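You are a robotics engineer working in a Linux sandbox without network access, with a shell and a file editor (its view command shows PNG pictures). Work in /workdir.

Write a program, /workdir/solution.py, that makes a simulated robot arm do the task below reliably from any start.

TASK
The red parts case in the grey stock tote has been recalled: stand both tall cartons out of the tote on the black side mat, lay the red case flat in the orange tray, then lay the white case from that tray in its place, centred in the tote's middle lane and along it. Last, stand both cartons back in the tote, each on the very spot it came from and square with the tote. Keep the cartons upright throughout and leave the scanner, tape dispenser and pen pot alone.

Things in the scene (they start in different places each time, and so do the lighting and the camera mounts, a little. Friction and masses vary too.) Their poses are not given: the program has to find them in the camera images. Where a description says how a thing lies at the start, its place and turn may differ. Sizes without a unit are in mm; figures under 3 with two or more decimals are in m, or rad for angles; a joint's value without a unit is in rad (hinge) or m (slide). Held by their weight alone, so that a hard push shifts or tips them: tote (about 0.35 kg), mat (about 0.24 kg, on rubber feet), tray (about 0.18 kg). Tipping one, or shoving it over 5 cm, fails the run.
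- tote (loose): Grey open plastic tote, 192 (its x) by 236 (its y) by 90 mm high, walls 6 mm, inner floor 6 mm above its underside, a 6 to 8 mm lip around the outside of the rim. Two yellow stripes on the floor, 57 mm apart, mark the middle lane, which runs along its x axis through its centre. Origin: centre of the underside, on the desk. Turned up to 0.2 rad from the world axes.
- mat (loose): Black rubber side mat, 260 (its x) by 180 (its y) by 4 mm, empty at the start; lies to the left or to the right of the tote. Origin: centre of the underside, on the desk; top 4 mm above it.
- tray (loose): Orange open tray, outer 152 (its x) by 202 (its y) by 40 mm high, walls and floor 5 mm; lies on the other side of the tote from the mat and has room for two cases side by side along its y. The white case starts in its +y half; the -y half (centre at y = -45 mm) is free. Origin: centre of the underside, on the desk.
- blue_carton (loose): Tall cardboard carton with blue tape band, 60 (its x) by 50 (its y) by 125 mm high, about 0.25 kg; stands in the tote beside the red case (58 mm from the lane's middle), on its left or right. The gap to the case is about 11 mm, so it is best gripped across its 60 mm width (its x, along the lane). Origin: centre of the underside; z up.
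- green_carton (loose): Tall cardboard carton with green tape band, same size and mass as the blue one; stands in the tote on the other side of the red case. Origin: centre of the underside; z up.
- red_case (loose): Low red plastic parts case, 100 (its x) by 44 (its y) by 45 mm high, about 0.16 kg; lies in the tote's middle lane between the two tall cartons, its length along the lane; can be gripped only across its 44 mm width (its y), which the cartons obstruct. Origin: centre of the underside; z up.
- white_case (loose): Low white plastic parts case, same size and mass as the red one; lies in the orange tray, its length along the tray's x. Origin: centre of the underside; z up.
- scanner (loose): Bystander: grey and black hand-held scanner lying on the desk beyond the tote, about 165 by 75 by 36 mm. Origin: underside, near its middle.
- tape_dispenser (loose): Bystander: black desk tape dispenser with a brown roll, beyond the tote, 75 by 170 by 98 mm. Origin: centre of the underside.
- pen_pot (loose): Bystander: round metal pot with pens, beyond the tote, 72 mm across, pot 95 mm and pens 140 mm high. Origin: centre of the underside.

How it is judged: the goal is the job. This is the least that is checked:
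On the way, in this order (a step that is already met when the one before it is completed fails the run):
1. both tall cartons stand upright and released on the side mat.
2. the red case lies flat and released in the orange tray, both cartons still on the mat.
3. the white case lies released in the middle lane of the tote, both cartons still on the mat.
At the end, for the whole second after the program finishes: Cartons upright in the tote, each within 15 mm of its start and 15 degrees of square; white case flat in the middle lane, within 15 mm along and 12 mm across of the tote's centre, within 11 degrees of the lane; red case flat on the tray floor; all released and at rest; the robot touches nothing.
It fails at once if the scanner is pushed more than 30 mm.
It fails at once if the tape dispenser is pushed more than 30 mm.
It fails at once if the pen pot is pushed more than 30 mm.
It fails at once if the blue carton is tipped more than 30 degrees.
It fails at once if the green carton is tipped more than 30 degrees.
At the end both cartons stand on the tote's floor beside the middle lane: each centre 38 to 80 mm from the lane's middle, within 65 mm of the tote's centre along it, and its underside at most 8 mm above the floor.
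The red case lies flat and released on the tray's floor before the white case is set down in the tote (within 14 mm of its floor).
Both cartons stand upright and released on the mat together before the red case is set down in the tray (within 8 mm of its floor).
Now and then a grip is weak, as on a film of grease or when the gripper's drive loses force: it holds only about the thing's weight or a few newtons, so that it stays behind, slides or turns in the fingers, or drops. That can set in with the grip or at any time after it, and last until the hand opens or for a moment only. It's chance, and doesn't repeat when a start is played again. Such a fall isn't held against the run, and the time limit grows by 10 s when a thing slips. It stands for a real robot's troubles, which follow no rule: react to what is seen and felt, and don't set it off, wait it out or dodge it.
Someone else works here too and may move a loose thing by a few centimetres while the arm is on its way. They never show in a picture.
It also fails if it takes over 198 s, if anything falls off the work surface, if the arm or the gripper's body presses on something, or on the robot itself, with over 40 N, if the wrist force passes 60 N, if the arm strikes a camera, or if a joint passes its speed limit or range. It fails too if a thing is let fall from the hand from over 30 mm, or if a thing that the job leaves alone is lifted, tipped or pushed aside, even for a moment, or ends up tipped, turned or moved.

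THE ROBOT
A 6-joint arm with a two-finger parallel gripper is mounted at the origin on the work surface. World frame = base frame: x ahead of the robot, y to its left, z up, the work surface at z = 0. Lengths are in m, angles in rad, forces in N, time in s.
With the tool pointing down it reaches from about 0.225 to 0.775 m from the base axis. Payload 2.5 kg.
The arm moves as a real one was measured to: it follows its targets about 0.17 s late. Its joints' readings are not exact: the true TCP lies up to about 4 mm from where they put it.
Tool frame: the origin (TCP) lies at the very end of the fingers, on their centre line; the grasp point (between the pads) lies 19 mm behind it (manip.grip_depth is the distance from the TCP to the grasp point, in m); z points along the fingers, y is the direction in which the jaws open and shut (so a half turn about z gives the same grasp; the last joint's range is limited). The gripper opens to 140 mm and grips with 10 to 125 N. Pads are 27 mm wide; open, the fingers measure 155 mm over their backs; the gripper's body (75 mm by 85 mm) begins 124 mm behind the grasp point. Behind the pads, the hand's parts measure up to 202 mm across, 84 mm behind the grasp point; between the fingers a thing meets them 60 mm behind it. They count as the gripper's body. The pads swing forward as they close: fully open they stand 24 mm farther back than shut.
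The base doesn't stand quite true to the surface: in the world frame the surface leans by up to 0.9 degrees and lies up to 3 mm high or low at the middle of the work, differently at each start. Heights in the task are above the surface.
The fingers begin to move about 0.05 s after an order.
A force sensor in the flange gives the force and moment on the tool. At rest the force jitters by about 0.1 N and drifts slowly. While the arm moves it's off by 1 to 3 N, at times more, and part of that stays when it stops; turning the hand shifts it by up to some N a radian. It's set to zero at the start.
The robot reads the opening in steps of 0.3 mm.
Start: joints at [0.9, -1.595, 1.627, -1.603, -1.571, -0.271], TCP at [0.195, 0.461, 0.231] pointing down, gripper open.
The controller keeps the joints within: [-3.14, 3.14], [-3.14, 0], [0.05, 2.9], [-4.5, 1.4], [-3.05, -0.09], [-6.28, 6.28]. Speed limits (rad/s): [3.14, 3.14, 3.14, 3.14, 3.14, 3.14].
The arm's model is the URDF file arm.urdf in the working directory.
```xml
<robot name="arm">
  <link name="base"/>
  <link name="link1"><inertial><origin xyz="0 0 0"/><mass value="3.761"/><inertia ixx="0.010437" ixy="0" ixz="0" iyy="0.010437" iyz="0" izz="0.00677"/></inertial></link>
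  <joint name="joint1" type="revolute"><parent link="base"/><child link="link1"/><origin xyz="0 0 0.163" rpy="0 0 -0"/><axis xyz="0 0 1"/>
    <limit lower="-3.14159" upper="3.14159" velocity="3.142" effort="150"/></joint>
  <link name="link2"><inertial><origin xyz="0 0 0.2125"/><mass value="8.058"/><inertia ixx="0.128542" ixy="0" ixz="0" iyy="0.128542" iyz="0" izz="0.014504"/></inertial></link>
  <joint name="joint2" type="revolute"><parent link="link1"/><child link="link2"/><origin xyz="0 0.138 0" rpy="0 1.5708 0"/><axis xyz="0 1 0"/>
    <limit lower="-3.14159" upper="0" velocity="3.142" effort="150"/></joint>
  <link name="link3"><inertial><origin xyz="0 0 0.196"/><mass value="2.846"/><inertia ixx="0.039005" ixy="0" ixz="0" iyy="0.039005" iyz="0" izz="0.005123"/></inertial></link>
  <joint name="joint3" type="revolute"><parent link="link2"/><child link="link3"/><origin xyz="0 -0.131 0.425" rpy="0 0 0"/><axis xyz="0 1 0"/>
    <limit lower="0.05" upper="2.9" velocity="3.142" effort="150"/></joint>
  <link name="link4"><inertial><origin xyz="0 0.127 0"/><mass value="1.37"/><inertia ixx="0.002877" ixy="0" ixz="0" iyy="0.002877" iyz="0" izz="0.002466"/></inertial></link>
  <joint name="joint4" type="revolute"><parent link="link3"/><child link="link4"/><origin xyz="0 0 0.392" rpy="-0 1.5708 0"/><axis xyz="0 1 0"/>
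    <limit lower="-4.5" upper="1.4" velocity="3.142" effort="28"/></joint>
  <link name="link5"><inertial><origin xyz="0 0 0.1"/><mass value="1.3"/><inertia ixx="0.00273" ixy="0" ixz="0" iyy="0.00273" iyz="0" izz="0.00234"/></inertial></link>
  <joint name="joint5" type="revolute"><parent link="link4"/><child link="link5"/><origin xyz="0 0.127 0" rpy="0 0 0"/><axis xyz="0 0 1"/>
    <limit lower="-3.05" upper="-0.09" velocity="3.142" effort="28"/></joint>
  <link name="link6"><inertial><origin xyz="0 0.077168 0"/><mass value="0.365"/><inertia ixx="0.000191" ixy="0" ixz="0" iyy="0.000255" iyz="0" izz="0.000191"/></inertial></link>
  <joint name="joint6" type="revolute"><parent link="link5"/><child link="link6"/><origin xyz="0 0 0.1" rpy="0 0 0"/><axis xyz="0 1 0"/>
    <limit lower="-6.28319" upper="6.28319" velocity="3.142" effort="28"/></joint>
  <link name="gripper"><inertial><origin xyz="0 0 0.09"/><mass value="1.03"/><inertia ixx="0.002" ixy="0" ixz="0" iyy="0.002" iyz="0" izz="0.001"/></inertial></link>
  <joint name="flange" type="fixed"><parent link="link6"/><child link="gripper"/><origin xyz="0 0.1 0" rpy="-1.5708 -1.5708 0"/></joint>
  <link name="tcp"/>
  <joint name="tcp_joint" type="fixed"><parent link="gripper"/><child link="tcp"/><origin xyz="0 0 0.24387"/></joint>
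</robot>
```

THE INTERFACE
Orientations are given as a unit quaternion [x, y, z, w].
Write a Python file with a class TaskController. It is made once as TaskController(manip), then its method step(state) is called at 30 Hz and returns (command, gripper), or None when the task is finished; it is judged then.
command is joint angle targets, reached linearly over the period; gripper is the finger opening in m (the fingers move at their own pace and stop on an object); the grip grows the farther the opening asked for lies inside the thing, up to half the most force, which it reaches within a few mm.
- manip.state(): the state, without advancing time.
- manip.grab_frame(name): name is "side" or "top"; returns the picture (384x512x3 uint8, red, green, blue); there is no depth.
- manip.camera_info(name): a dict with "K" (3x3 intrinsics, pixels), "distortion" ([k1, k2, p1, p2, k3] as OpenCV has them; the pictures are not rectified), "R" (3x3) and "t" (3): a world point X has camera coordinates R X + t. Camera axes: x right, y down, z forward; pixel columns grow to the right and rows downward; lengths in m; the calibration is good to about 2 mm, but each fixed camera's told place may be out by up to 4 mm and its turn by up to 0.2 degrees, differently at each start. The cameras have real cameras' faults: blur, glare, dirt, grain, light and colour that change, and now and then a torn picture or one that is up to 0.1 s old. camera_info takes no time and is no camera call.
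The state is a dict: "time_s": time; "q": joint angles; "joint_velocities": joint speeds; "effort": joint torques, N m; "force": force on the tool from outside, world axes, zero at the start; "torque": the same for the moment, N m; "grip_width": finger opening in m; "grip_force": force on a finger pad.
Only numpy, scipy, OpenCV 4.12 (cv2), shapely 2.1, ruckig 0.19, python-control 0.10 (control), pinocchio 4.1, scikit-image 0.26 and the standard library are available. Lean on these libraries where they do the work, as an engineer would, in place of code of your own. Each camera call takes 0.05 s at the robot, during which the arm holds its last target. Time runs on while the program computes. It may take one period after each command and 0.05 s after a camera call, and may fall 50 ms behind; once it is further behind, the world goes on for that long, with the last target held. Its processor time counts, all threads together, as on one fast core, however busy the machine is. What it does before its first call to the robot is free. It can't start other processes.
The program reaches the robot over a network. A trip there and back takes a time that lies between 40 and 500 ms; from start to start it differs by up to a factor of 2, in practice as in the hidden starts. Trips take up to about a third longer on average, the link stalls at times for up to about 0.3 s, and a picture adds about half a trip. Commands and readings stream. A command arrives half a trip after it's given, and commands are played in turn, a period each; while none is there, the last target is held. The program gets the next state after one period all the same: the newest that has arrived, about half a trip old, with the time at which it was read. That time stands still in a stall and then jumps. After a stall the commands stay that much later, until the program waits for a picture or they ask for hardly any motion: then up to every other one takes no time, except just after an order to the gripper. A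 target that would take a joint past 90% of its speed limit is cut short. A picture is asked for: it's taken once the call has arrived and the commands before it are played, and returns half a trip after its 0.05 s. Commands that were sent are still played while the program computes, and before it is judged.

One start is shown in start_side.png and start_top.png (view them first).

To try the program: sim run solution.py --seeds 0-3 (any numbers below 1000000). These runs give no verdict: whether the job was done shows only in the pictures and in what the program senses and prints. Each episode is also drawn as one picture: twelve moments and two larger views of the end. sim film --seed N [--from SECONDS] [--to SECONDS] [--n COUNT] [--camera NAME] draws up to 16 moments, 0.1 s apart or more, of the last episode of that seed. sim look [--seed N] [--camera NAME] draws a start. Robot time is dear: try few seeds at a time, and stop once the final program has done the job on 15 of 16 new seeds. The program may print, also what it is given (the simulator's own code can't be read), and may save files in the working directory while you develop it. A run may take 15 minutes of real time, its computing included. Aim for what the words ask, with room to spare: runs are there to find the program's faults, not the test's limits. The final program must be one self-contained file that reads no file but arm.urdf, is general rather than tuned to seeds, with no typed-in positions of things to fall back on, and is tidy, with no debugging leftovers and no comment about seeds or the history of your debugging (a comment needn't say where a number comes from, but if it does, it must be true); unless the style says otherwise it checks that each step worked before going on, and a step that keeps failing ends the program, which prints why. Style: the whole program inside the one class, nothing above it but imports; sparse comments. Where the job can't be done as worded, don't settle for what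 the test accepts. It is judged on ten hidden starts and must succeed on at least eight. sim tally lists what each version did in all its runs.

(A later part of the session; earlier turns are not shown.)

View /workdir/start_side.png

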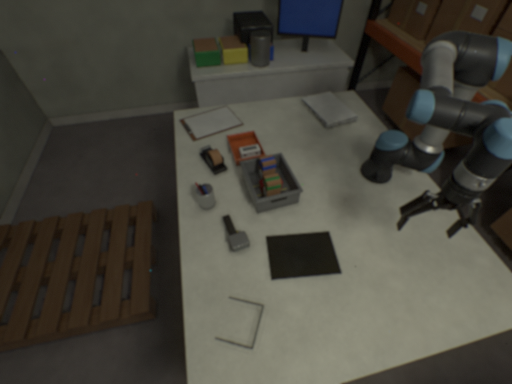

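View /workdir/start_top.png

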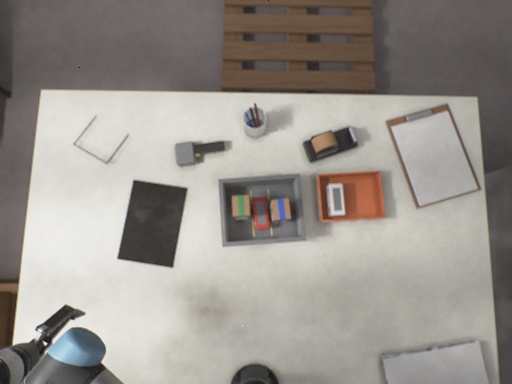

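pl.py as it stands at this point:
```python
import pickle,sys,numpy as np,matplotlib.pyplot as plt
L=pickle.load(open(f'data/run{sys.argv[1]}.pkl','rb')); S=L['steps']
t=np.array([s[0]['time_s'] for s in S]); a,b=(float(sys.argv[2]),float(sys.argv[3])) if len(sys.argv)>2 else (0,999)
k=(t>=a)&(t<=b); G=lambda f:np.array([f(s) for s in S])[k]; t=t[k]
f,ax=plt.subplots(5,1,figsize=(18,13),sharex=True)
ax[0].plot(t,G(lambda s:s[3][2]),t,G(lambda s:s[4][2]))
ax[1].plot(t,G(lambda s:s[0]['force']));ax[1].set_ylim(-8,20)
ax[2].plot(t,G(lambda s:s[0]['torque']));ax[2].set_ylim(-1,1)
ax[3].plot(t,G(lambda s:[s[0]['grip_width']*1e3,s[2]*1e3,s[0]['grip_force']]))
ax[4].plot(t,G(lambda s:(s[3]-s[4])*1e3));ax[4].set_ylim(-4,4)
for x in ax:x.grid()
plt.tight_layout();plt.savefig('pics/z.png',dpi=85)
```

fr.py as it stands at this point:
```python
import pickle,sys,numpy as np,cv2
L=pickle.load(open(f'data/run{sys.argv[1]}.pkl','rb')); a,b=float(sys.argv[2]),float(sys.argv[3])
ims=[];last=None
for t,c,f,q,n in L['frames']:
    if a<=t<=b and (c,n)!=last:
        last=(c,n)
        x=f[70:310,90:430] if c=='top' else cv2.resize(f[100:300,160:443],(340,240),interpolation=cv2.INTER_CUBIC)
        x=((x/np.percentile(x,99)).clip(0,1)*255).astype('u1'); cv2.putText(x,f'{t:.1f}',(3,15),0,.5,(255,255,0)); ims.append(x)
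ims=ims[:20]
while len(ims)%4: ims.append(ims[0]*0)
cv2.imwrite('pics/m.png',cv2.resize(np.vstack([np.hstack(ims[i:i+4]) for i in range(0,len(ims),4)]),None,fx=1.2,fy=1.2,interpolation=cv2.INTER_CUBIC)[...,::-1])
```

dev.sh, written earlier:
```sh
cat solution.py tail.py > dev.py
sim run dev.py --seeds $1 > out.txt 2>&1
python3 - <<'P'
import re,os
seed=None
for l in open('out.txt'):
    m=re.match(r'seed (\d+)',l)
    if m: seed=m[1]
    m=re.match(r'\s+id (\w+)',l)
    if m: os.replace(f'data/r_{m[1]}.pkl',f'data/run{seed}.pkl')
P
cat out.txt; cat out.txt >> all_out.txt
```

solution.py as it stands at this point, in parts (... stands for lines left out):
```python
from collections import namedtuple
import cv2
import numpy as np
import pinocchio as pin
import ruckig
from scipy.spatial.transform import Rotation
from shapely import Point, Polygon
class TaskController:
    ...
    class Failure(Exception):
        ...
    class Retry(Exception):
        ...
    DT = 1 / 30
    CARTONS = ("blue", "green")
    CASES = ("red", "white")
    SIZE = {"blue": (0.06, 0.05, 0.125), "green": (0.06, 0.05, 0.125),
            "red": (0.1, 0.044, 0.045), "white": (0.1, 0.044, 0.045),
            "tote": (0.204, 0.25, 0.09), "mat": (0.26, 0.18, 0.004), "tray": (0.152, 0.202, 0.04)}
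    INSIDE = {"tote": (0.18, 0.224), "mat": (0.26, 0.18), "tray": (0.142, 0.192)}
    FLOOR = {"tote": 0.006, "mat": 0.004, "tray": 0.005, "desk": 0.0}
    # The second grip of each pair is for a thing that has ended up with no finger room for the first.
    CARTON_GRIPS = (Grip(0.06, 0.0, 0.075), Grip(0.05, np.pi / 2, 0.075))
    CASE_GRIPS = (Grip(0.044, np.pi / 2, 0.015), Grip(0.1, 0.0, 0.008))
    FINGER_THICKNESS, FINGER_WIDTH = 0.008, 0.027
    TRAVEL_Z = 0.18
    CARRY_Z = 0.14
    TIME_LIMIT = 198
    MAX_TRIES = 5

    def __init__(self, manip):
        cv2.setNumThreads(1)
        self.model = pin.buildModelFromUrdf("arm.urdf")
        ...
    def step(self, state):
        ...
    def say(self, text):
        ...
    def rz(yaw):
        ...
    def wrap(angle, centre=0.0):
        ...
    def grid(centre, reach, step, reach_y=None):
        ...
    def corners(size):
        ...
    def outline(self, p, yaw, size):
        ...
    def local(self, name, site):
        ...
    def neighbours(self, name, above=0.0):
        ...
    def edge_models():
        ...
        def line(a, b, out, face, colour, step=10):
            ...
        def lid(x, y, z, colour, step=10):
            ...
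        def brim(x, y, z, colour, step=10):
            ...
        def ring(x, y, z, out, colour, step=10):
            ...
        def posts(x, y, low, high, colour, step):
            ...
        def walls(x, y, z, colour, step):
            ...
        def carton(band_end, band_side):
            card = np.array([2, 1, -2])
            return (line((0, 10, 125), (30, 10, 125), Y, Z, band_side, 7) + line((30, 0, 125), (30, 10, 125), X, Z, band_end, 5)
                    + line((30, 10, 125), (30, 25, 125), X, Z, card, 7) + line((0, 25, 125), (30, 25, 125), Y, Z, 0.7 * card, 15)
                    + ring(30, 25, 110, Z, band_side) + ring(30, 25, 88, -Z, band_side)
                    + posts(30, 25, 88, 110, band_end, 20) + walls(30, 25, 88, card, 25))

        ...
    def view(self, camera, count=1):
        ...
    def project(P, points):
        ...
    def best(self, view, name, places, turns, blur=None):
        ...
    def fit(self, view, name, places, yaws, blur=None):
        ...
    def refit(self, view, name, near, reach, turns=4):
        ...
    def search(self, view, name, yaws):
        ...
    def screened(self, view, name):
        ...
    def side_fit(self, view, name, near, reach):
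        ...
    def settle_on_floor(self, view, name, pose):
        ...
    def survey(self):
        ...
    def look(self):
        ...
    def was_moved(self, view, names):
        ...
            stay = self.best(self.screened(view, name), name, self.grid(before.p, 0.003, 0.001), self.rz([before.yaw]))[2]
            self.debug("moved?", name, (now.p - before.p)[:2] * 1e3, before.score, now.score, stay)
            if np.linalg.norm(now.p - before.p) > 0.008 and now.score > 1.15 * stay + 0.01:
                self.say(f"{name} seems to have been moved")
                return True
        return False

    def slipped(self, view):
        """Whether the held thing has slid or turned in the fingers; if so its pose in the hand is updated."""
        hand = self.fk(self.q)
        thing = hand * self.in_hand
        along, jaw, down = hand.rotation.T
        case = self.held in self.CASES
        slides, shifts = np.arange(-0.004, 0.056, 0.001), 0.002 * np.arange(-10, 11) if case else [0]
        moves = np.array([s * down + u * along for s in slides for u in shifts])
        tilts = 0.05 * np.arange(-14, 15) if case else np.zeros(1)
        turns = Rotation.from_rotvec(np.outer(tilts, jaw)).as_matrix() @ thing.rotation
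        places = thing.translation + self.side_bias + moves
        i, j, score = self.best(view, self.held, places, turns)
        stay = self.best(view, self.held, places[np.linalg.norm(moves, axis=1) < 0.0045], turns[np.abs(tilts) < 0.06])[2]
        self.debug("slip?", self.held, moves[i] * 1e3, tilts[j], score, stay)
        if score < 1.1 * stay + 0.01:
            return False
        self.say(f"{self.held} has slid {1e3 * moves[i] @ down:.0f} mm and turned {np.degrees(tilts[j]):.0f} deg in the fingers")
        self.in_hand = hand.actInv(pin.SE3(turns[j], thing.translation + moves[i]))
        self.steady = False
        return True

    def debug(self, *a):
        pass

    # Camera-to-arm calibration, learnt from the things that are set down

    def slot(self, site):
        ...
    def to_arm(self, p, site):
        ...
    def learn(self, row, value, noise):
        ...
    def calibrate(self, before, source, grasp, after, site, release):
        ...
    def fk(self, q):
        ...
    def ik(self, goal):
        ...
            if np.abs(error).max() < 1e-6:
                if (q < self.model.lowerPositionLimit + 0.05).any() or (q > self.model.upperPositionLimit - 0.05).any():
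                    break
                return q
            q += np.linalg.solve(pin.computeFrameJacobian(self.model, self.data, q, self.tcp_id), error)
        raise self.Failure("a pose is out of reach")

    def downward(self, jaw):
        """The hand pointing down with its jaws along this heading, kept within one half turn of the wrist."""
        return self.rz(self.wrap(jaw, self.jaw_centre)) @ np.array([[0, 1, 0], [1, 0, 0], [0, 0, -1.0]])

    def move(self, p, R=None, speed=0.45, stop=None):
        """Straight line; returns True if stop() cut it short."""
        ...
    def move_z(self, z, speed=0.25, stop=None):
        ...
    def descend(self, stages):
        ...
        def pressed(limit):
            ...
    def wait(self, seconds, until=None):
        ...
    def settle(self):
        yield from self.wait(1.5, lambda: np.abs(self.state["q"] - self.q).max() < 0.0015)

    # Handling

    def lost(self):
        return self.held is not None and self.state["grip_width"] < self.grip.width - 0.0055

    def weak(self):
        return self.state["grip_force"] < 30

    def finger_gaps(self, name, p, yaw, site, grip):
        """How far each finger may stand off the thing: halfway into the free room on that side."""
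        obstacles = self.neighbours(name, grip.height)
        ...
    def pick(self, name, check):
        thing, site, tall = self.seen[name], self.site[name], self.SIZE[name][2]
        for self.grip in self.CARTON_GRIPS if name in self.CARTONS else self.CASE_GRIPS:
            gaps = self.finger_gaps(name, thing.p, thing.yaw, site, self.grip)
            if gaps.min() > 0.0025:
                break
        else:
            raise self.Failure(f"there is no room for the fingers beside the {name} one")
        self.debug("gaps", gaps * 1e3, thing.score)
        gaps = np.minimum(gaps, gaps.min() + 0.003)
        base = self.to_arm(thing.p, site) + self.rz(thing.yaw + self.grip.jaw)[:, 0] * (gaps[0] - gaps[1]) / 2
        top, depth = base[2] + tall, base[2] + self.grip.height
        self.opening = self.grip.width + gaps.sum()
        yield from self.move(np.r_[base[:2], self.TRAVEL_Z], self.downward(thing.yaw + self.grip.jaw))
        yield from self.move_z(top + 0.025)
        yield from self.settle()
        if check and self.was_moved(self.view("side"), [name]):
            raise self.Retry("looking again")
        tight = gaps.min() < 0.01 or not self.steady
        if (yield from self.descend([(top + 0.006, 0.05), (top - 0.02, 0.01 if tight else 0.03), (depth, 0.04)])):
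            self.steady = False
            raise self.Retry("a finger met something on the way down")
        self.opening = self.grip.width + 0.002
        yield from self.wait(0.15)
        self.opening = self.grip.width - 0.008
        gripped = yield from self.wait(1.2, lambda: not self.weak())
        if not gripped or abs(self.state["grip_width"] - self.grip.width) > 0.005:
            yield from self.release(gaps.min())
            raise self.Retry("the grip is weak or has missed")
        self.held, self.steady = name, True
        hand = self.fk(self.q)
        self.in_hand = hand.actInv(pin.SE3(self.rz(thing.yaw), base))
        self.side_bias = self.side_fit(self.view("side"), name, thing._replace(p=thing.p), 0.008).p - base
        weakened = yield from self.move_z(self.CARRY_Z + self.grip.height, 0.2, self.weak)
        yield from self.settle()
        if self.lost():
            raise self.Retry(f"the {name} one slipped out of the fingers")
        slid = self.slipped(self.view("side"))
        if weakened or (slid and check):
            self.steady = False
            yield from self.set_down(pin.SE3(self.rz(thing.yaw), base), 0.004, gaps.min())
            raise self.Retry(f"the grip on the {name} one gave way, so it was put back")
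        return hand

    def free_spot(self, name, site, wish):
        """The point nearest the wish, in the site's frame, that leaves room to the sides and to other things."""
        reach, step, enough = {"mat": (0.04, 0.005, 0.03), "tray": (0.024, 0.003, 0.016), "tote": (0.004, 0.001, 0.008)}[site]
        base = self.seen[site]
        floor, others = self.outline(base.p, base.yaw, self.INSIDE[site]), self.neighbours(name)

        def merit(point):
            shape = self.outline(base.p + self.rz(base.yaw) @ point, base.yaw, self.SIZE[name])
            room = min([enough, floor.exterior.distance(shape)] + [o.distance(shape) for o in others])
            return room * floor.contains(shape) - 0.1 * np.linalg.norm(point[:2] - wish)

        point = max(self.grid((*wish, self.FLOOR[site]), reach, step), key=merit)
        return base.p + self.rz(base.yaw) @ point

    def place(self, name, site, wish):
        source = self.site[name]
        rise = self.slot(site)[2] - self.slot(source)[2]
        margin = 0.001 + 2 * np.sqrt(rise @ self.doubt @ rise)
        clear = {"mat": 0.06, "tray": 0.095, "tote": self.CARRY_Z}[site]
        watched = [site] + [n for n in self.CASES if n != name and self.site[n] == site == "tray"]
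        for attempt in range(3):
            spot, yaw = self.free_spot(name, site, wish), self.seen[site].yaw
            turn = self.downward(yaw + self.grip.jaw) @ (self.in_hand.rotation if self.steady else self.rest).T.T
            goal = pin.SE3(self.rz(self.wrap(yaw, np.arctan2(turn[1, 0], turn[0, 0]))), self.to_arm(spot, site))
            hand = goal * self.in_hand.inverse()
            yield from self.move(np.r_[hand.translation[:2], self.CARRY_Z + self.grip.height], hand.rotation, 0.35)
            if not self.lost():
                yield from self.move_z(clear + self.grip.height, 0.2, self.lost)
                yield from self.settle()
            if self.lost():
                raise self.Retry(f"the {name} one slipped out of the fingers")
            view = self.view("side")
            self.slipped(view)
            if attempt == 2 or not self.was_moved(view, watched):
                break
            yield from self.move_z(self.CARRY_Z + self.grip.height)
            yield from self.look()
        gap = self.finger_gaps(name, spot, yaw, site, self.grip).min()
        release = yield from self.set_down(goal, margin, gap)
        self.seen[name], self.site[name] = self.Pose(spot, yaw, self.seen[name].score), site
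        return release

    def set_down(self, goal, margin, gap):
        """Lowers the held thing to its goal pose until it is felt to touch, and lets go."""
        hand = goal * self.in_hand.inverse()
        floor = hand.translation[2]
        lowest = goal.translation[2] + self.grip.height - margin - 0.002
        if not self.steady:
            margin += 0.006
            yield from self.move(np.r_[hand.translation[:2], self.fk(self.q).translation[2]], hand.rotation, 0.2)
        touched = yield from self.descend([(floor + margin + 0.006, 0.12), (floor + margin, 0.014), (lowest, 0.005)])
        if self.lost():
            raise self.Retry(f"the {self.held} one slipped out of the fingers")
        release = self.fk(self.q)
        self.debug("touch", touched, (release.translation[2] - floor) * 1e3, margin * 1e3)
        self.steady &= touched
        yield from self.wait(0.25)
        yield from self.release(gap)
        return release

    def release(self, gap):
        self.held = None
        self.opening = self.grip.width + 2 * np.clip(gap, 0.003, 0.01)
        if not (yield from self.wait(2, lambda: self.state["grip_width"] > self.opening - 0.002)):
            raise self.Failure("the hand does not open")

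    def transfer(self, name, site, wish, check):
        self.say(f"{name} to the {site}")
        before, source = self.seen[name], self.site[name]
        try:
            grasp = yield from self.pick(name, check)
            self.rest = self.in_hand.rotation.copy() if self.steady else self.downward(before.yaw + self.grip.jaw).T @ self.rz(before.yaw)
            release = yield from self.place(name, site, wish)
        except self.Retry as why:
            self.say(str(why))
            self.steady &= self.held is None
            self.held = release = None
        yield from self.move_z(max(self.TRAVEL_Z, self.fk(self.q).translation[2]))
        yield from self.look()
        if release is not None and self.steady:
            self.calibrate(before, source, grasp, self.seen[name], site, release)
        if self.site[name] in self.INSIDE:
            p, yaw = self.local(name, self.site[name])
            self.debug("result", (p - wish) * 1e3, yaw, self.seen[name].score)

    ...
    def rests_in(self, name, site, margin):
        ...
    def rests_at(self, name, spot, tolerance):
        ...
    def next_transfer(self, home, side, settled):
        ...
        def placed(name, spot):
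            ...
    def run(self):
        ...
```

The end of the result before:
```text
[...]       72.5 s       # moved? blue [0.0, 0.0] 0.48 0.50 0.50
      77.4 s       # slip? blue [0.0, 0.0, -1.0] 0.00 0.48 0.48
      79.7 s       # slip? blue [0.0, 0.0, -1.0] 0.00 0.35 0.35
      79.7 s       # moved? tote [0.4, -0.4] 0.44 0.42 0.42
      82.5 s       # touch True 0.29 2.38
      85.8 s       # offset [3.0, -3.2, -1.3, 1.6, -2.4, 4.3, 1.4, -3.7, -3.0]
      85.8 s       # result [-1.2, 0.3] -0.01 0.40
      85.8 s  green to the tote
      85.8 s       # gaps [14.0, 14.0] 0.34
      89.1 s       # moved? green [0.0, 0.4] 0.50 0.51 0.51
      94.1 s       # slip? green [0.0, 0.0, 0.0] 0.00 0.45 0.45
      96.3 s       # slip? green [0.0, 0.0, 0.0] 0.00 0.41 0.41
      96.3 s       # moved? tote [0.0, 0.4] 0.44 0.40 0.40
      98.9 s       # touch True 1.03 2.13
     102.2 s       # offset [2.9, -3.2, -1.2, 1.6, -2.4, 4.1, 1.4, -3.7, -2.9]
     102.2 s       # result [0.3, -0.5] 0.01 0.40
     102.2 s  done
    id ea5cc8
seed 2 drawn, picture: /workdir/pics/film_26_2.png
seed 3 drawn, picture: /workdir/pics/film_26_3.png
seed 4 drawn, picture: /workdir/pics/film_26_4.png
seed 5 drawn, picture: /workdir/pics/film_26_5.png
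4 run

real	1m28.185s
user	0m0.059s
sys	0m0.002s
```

```bash
cd /workdir; python3 pl.py 4 58 70; python3 fr.py 4 54 125
```

View /workdir/pics/z.png

View /workdir/pics/m.png

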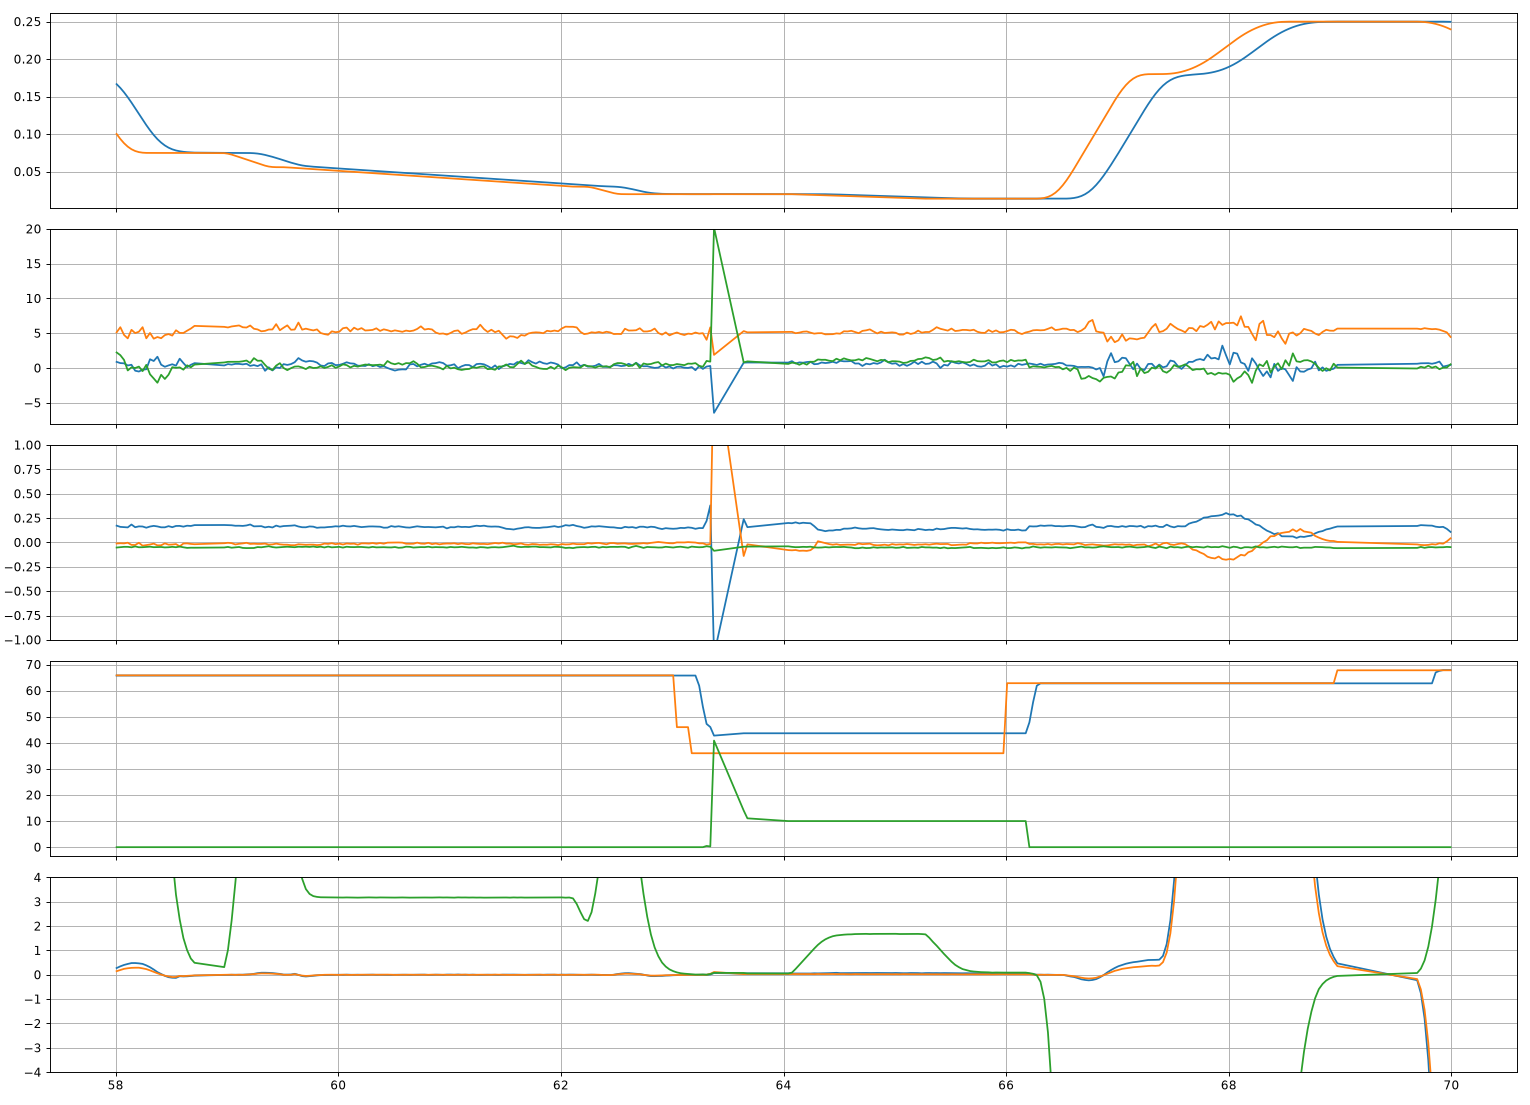

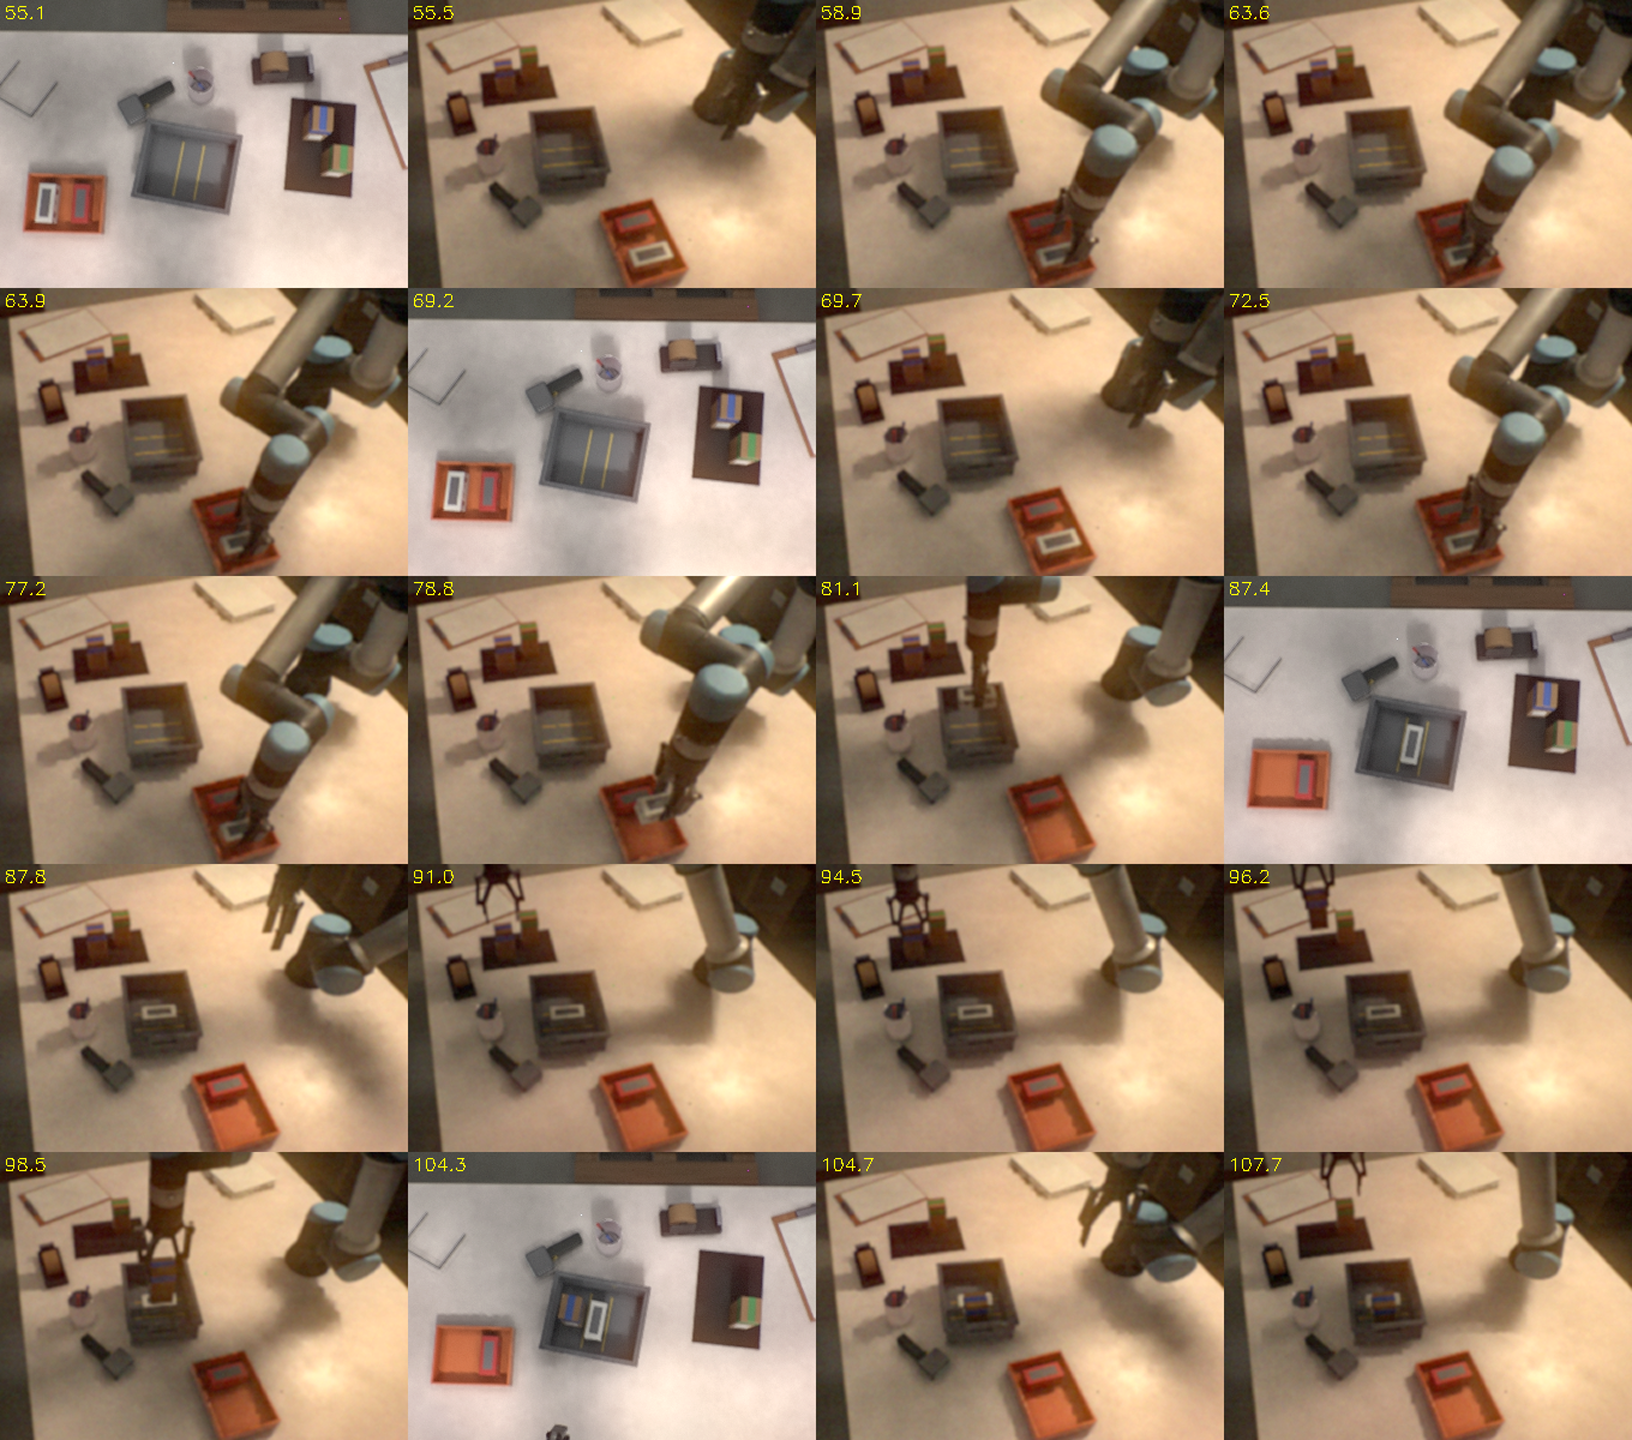

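```bash
cd /workdir; python3 - <<'E'
s=open('solution.py').read()
def R(a,b):
    global s
    assert s.count(a)==1,a
    s=s.replace(a,b)
R('''posts(30, 25, 88, 110, band_end, 20) + walls(30, 25, 88, card, 25))''','''posts(30, 25, 88, 110, band_end - np.mean(band_end), 20) + walls(30, 25, 88, card - card.mean(), 25))''')
a=s.index("    def downward("); b=s.index("    def move(")
s=s[:a]+'''    def upright(self, yaw):
        """A thing's rotation; of the two that look alike, the one that keeps the wrist within its half turn."""
        return self.rz(self.wrap(yaw, self.jaw_centre - self.grip.jaw))

'''+s[b:]
a=s.index("    def slipped("); b=s.index("    def debug(")
s=s[:a]+'''    def measure_slip(self, view):
        """Updates the held thing's pose in the hand if it has slid or turned. Returns whether it
        clearly has, and how much lower it may hang than is now believed."""
        hand = self.fk(self.q)
        thing = hand * self.in_hand
        along, jaw, down = hand.rotation.T
        case = self.held in self.CASES
        shifts, tilts = (0.002 * np.arange(-10, 11), 0.05 * np.arange(-14, 15)) if case else ([0], np.zeros(1))
        moves = np.array([s * down + u * along for s in 0.001 * np.arange(-4, 56) for u in shifts])
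        turns = Rotation.from_rotvec(np.outer(tilts, jaw)).as_matrix() @ thing.rotation
        places = thing.translation + self.side_bias + moves
        i, j, score = self.best(view, self.held, places, turns)
        stay = self.best(view, self.held, places[np.linalg.norm(moves, axis=1) < 0.0045], turns[np.abs(tilts) < 0.06])[2]
        self.debug("slip?", self.held, moves[i] * 1e3, tilts[j], score, stay)
        if score < 1.1 * stay + 0.01:
            return False, np.clip(moves[i] @ down + self.SIZE[self.held][0] / 2 * abs(tilts[j]) - 0.002, 0, 0.012)
        self.say(f"{self.held} has slid {1e3 * moves[i] @ down:.0f} mm and turned {np.degrees(tilts[j]):.0f} deg in the fingers")
        self.in_hand = hand.actInv(pin.SE3(turns[j], thing.translation + moves[i]))
        self.steady = False
        return True, 0.004

'''+s[b:]
R('''        return self.held is not None and self.state["grip_width"] < self.grip.width - 0.0055''',
'''        return self.held is not None and self.state["grip_force"] < 0.5 and self.state["grip_width"] < self.opening + 0.001''')
R('''        yield from self.move(np.r_[base[:2], self.TRAVEL_Z], self.downward(thing.yaw + self.grip.jaw))''',
'''        pose = pin.SE3(self.upright(thing.yaw), base)
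        yield from self.move(np.r_[base[:2], self.TRAVEL_Z], pose.rotation @ self.rz(self.grip.jaw) @ self.DOWN)''')
R('''    TRAVEL_Z = 0.18
''','''    DOWN = np.array([[0, 1, 0], [1, 0, 0], [0, 0, -1.0]])
    TRAVEL_Z = 0.18
''')
a=s.index("        self.opening = self.grip.width + 0.002\n"); b=s.index("    def free_spot(")
s=s[:a]+'''        for self.opening in self.grip.width + np.r_[0.002, np.arange(0.002, -0.005, -0.0007), -0.008]:
            yield
        gripped = yield from self.wait(1.2, lambda: not self.weak())
        if not gripped or abs(self.state["grip_width"] - self.grip.width) > 0.005:
            yield from self.release(gaps.min())
            raise self.Retry("the grip is weak or has missed")
        self.held, self.steady = name, True
        hand = self.fk(self.q)
        self.in_hand = hand.actInv(pose)
        self.side_bias = self.side_fit(self.view("side"), name, thing, 0.008).p - base
        weakened = yield from self.move_z(self.CARRY_Z + self.grip.height, 0.2, self.weak)
        yield from self.settle()
        self.check_held()
        slid, sag = self.measure_slip(self.view("side"))
        if weakened or (slid and check):
            yield from self.lower(pose, 0.002 + sag)
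            yield from self.release(gaps.min())
            raise self.Retry(f"the grip on the {name} one gave way, so it was put back")
        return hand

'''+s[b:]
R('''    def weak(self):''','''    def check_held(self):
        if self.lost():
            self.steady = False
            raise self.Retry(f"the {self.held} one slipped out of the fingers")

    def weak(self):''')
a=s.index("    def place("); b=s.index("    def release(")
s=s[:a]+'''    def place(self, name, site, wish):
        rise = self.slot(site)[2] - self.slot(self.site[name])[2]
        margin = 0.001 + 2 * np.sqrt(rise @ self.doubt @ rise)
        carry = self.CARRY_Z + self.grip.height
        hover = {"mat": 0.06, "tray": 0.095, "tote": self.CARRY_Z}[site] + self.grip.height
        watched = [site] + [n for n in self.CASES if n != name and self.site[n] == site == "tray"]
        for attempt in range(self.MAX_TRIES):
            spot, yaw = self.free_spot(name, site, wish), self.seen[site].yaw
            goal = pin.SE3(self.upright(yaw), self.to_arm(spot, site))
            hand = goal * self.in_hand.inverse()
            yield from self.move(np.r_[hand.translation[:2], carry], hand.rotation, 0.35)
            yield from self.move_z(hover, 0.2, self.lost)
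            yield from self.settle()
            self.check_held()
            view = self.view("side")
            sag = self.measure_slip(view)[1]
            if attempt >= 2 or not self.was_moved(view, watched):
                early = yield from self.lower(goal, margin + sag)
                if early < 0.02:
                    break
                self.say(f"the {name} one met something {1e3 * early:.0f} mm above the floor")
                self.squeeze(firm=True)
                yield from self.wait(0.3)
            yield from self.move_z(carry)
            yield from self.look()
        else:
            raise self.Failure(f"something is in the way of the {name} one in the {site}")
        hand = self.fk(self.q)
        yield from self.release(self.finger_gaps(name, spot, yaw, site, self.grip).min())
        self.seen[name], self.site[name] = self.Pose(spot, yaw, self.seen[name].score), site
        return hand

    def squeeze(self, firm):
        self.opening = self.grip.width - (0.008 if firm else 0.0011)

    def lower(self, goal, margin):
        """Lowers the held thing to its goal until it is felt to touch; returns how much too soon it did."""
        hand = goal * self.in_hand.inverse()
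        floor = hand.translation[2]
        if not self.steady:
            yield from self.move(np.r_[hand.translation[:2], self.fk(self.q).translation[2]], hand.rotation, 0.2)
        if not self.weak():
            # In a light grip the thing slides in the fingers on a bump, which spares the wrist.
            self.squeeze(firm=False)
        lowest = goal.translation[2] + self.grip.height - min(margin + 0.002, 0.009)
        touched = yield from self.descend([(floor + margin + 0.005, 0.12), (floor + margin, 0.014), (lowest, 0.005)])
        self.check_held()
        early = self.fk(self.q).translation[2] - floor
        self.debug("touch", touched, early * 1e3, margin * 1e3, self.state["grip_force"])
        self.steady &= touched and abs(early) < margin
        yield from self.wait(0.2)
        return early

'''+s[b:]
R('''            self.rest = self.in_hand.rotation.copy() if self.steady else self.downward(before.yaw + self.grip.jaw).T @ self.rz(before.yaw)
''','')
R('''            self.steady &= self.held is None
''','')
R('''        for self.opening in self.grip.width + np.r_[0.002, np.arange(0.002, -0.005, -0.0007), -0.008]:
            yield
''','''        for self.opening in self.grip.width + np.r_[0.002, np.arange(0.002, -0.005, -0.0007)]:
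            yield
        self.squeeze(firm=True)
''')
open('solution.py','w').write(s)
E
cp tail.py tail0.py; cat >> tail.py <<'E'
    def lower(s,goal,margin):
        g=goal.copy(); g.translation[2]-=0.0; ih=s.in_hand
        s.squeeze(False); z=(goal*ih.inverse()).translation[2]
        if s.held in s.CARTONS:
            yield from s.descend([(z-0.02,0.12)])
        else:
            yield from s.descend([(z-0.007,0.12)])
        yield from s.wait(0.5); s.steady=False
        s.say(f"peak {max(x[0]['force'][2] for x in s.log['steps'][-40:]):.1f} grip {s.log['steps'][-28][0]['grip_force']:.1f}")
        if s.held=='red': raise s.Failure('test end')
        return 0
E
bash dev.sh 6-7 | grep -v '#'; cp tail0.py tail.py; python3 pl.py 6 10 17
```

View /workdir/pics/z.png

```text
seed 6: stopped at 14.39 s: the force at the wrist passed 60 N (14.39 s, 0.87 s of it while the program computed)
  peaks (forces smoothed over 0.04 s; joint_speed as a share of its limit): {'wrist_N': 61.1, 'joint_speed': 0.41}
  printed:
       0.0 s  blue to the mat
seed 7: stopped at 14.07 s: the force at the wrist passed 60 N (14.07 s, 0.95 s of it while the program computed)
  peaks (forces smoothed over 0.04 s; joint_speed as a share of its limit): {'wrist_N': 61.01, 'joint_speed': 0.38}
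  printed:
       0.0 s  green to the mat
seed 6 drawn, picture: /workdir/pics/film_28_6.png
seed 7 drawn, picture: /workdir/pics/film_28_7.png
2 run
Traceback (most recent call last):
  File "/workdir/pl.py", line 2, in <module>
    L=pickle.load(open(f'data/run{sys.argv[1]}.pkl','rb')); S=L['steps']
                  ~~~~^^^^^^^^^^^^^^^^^^^^^^^^^^^^^^^^^^^
FileNotFoundError: [Errno 2] No such file or directory: 'data/run6.pkl'
```

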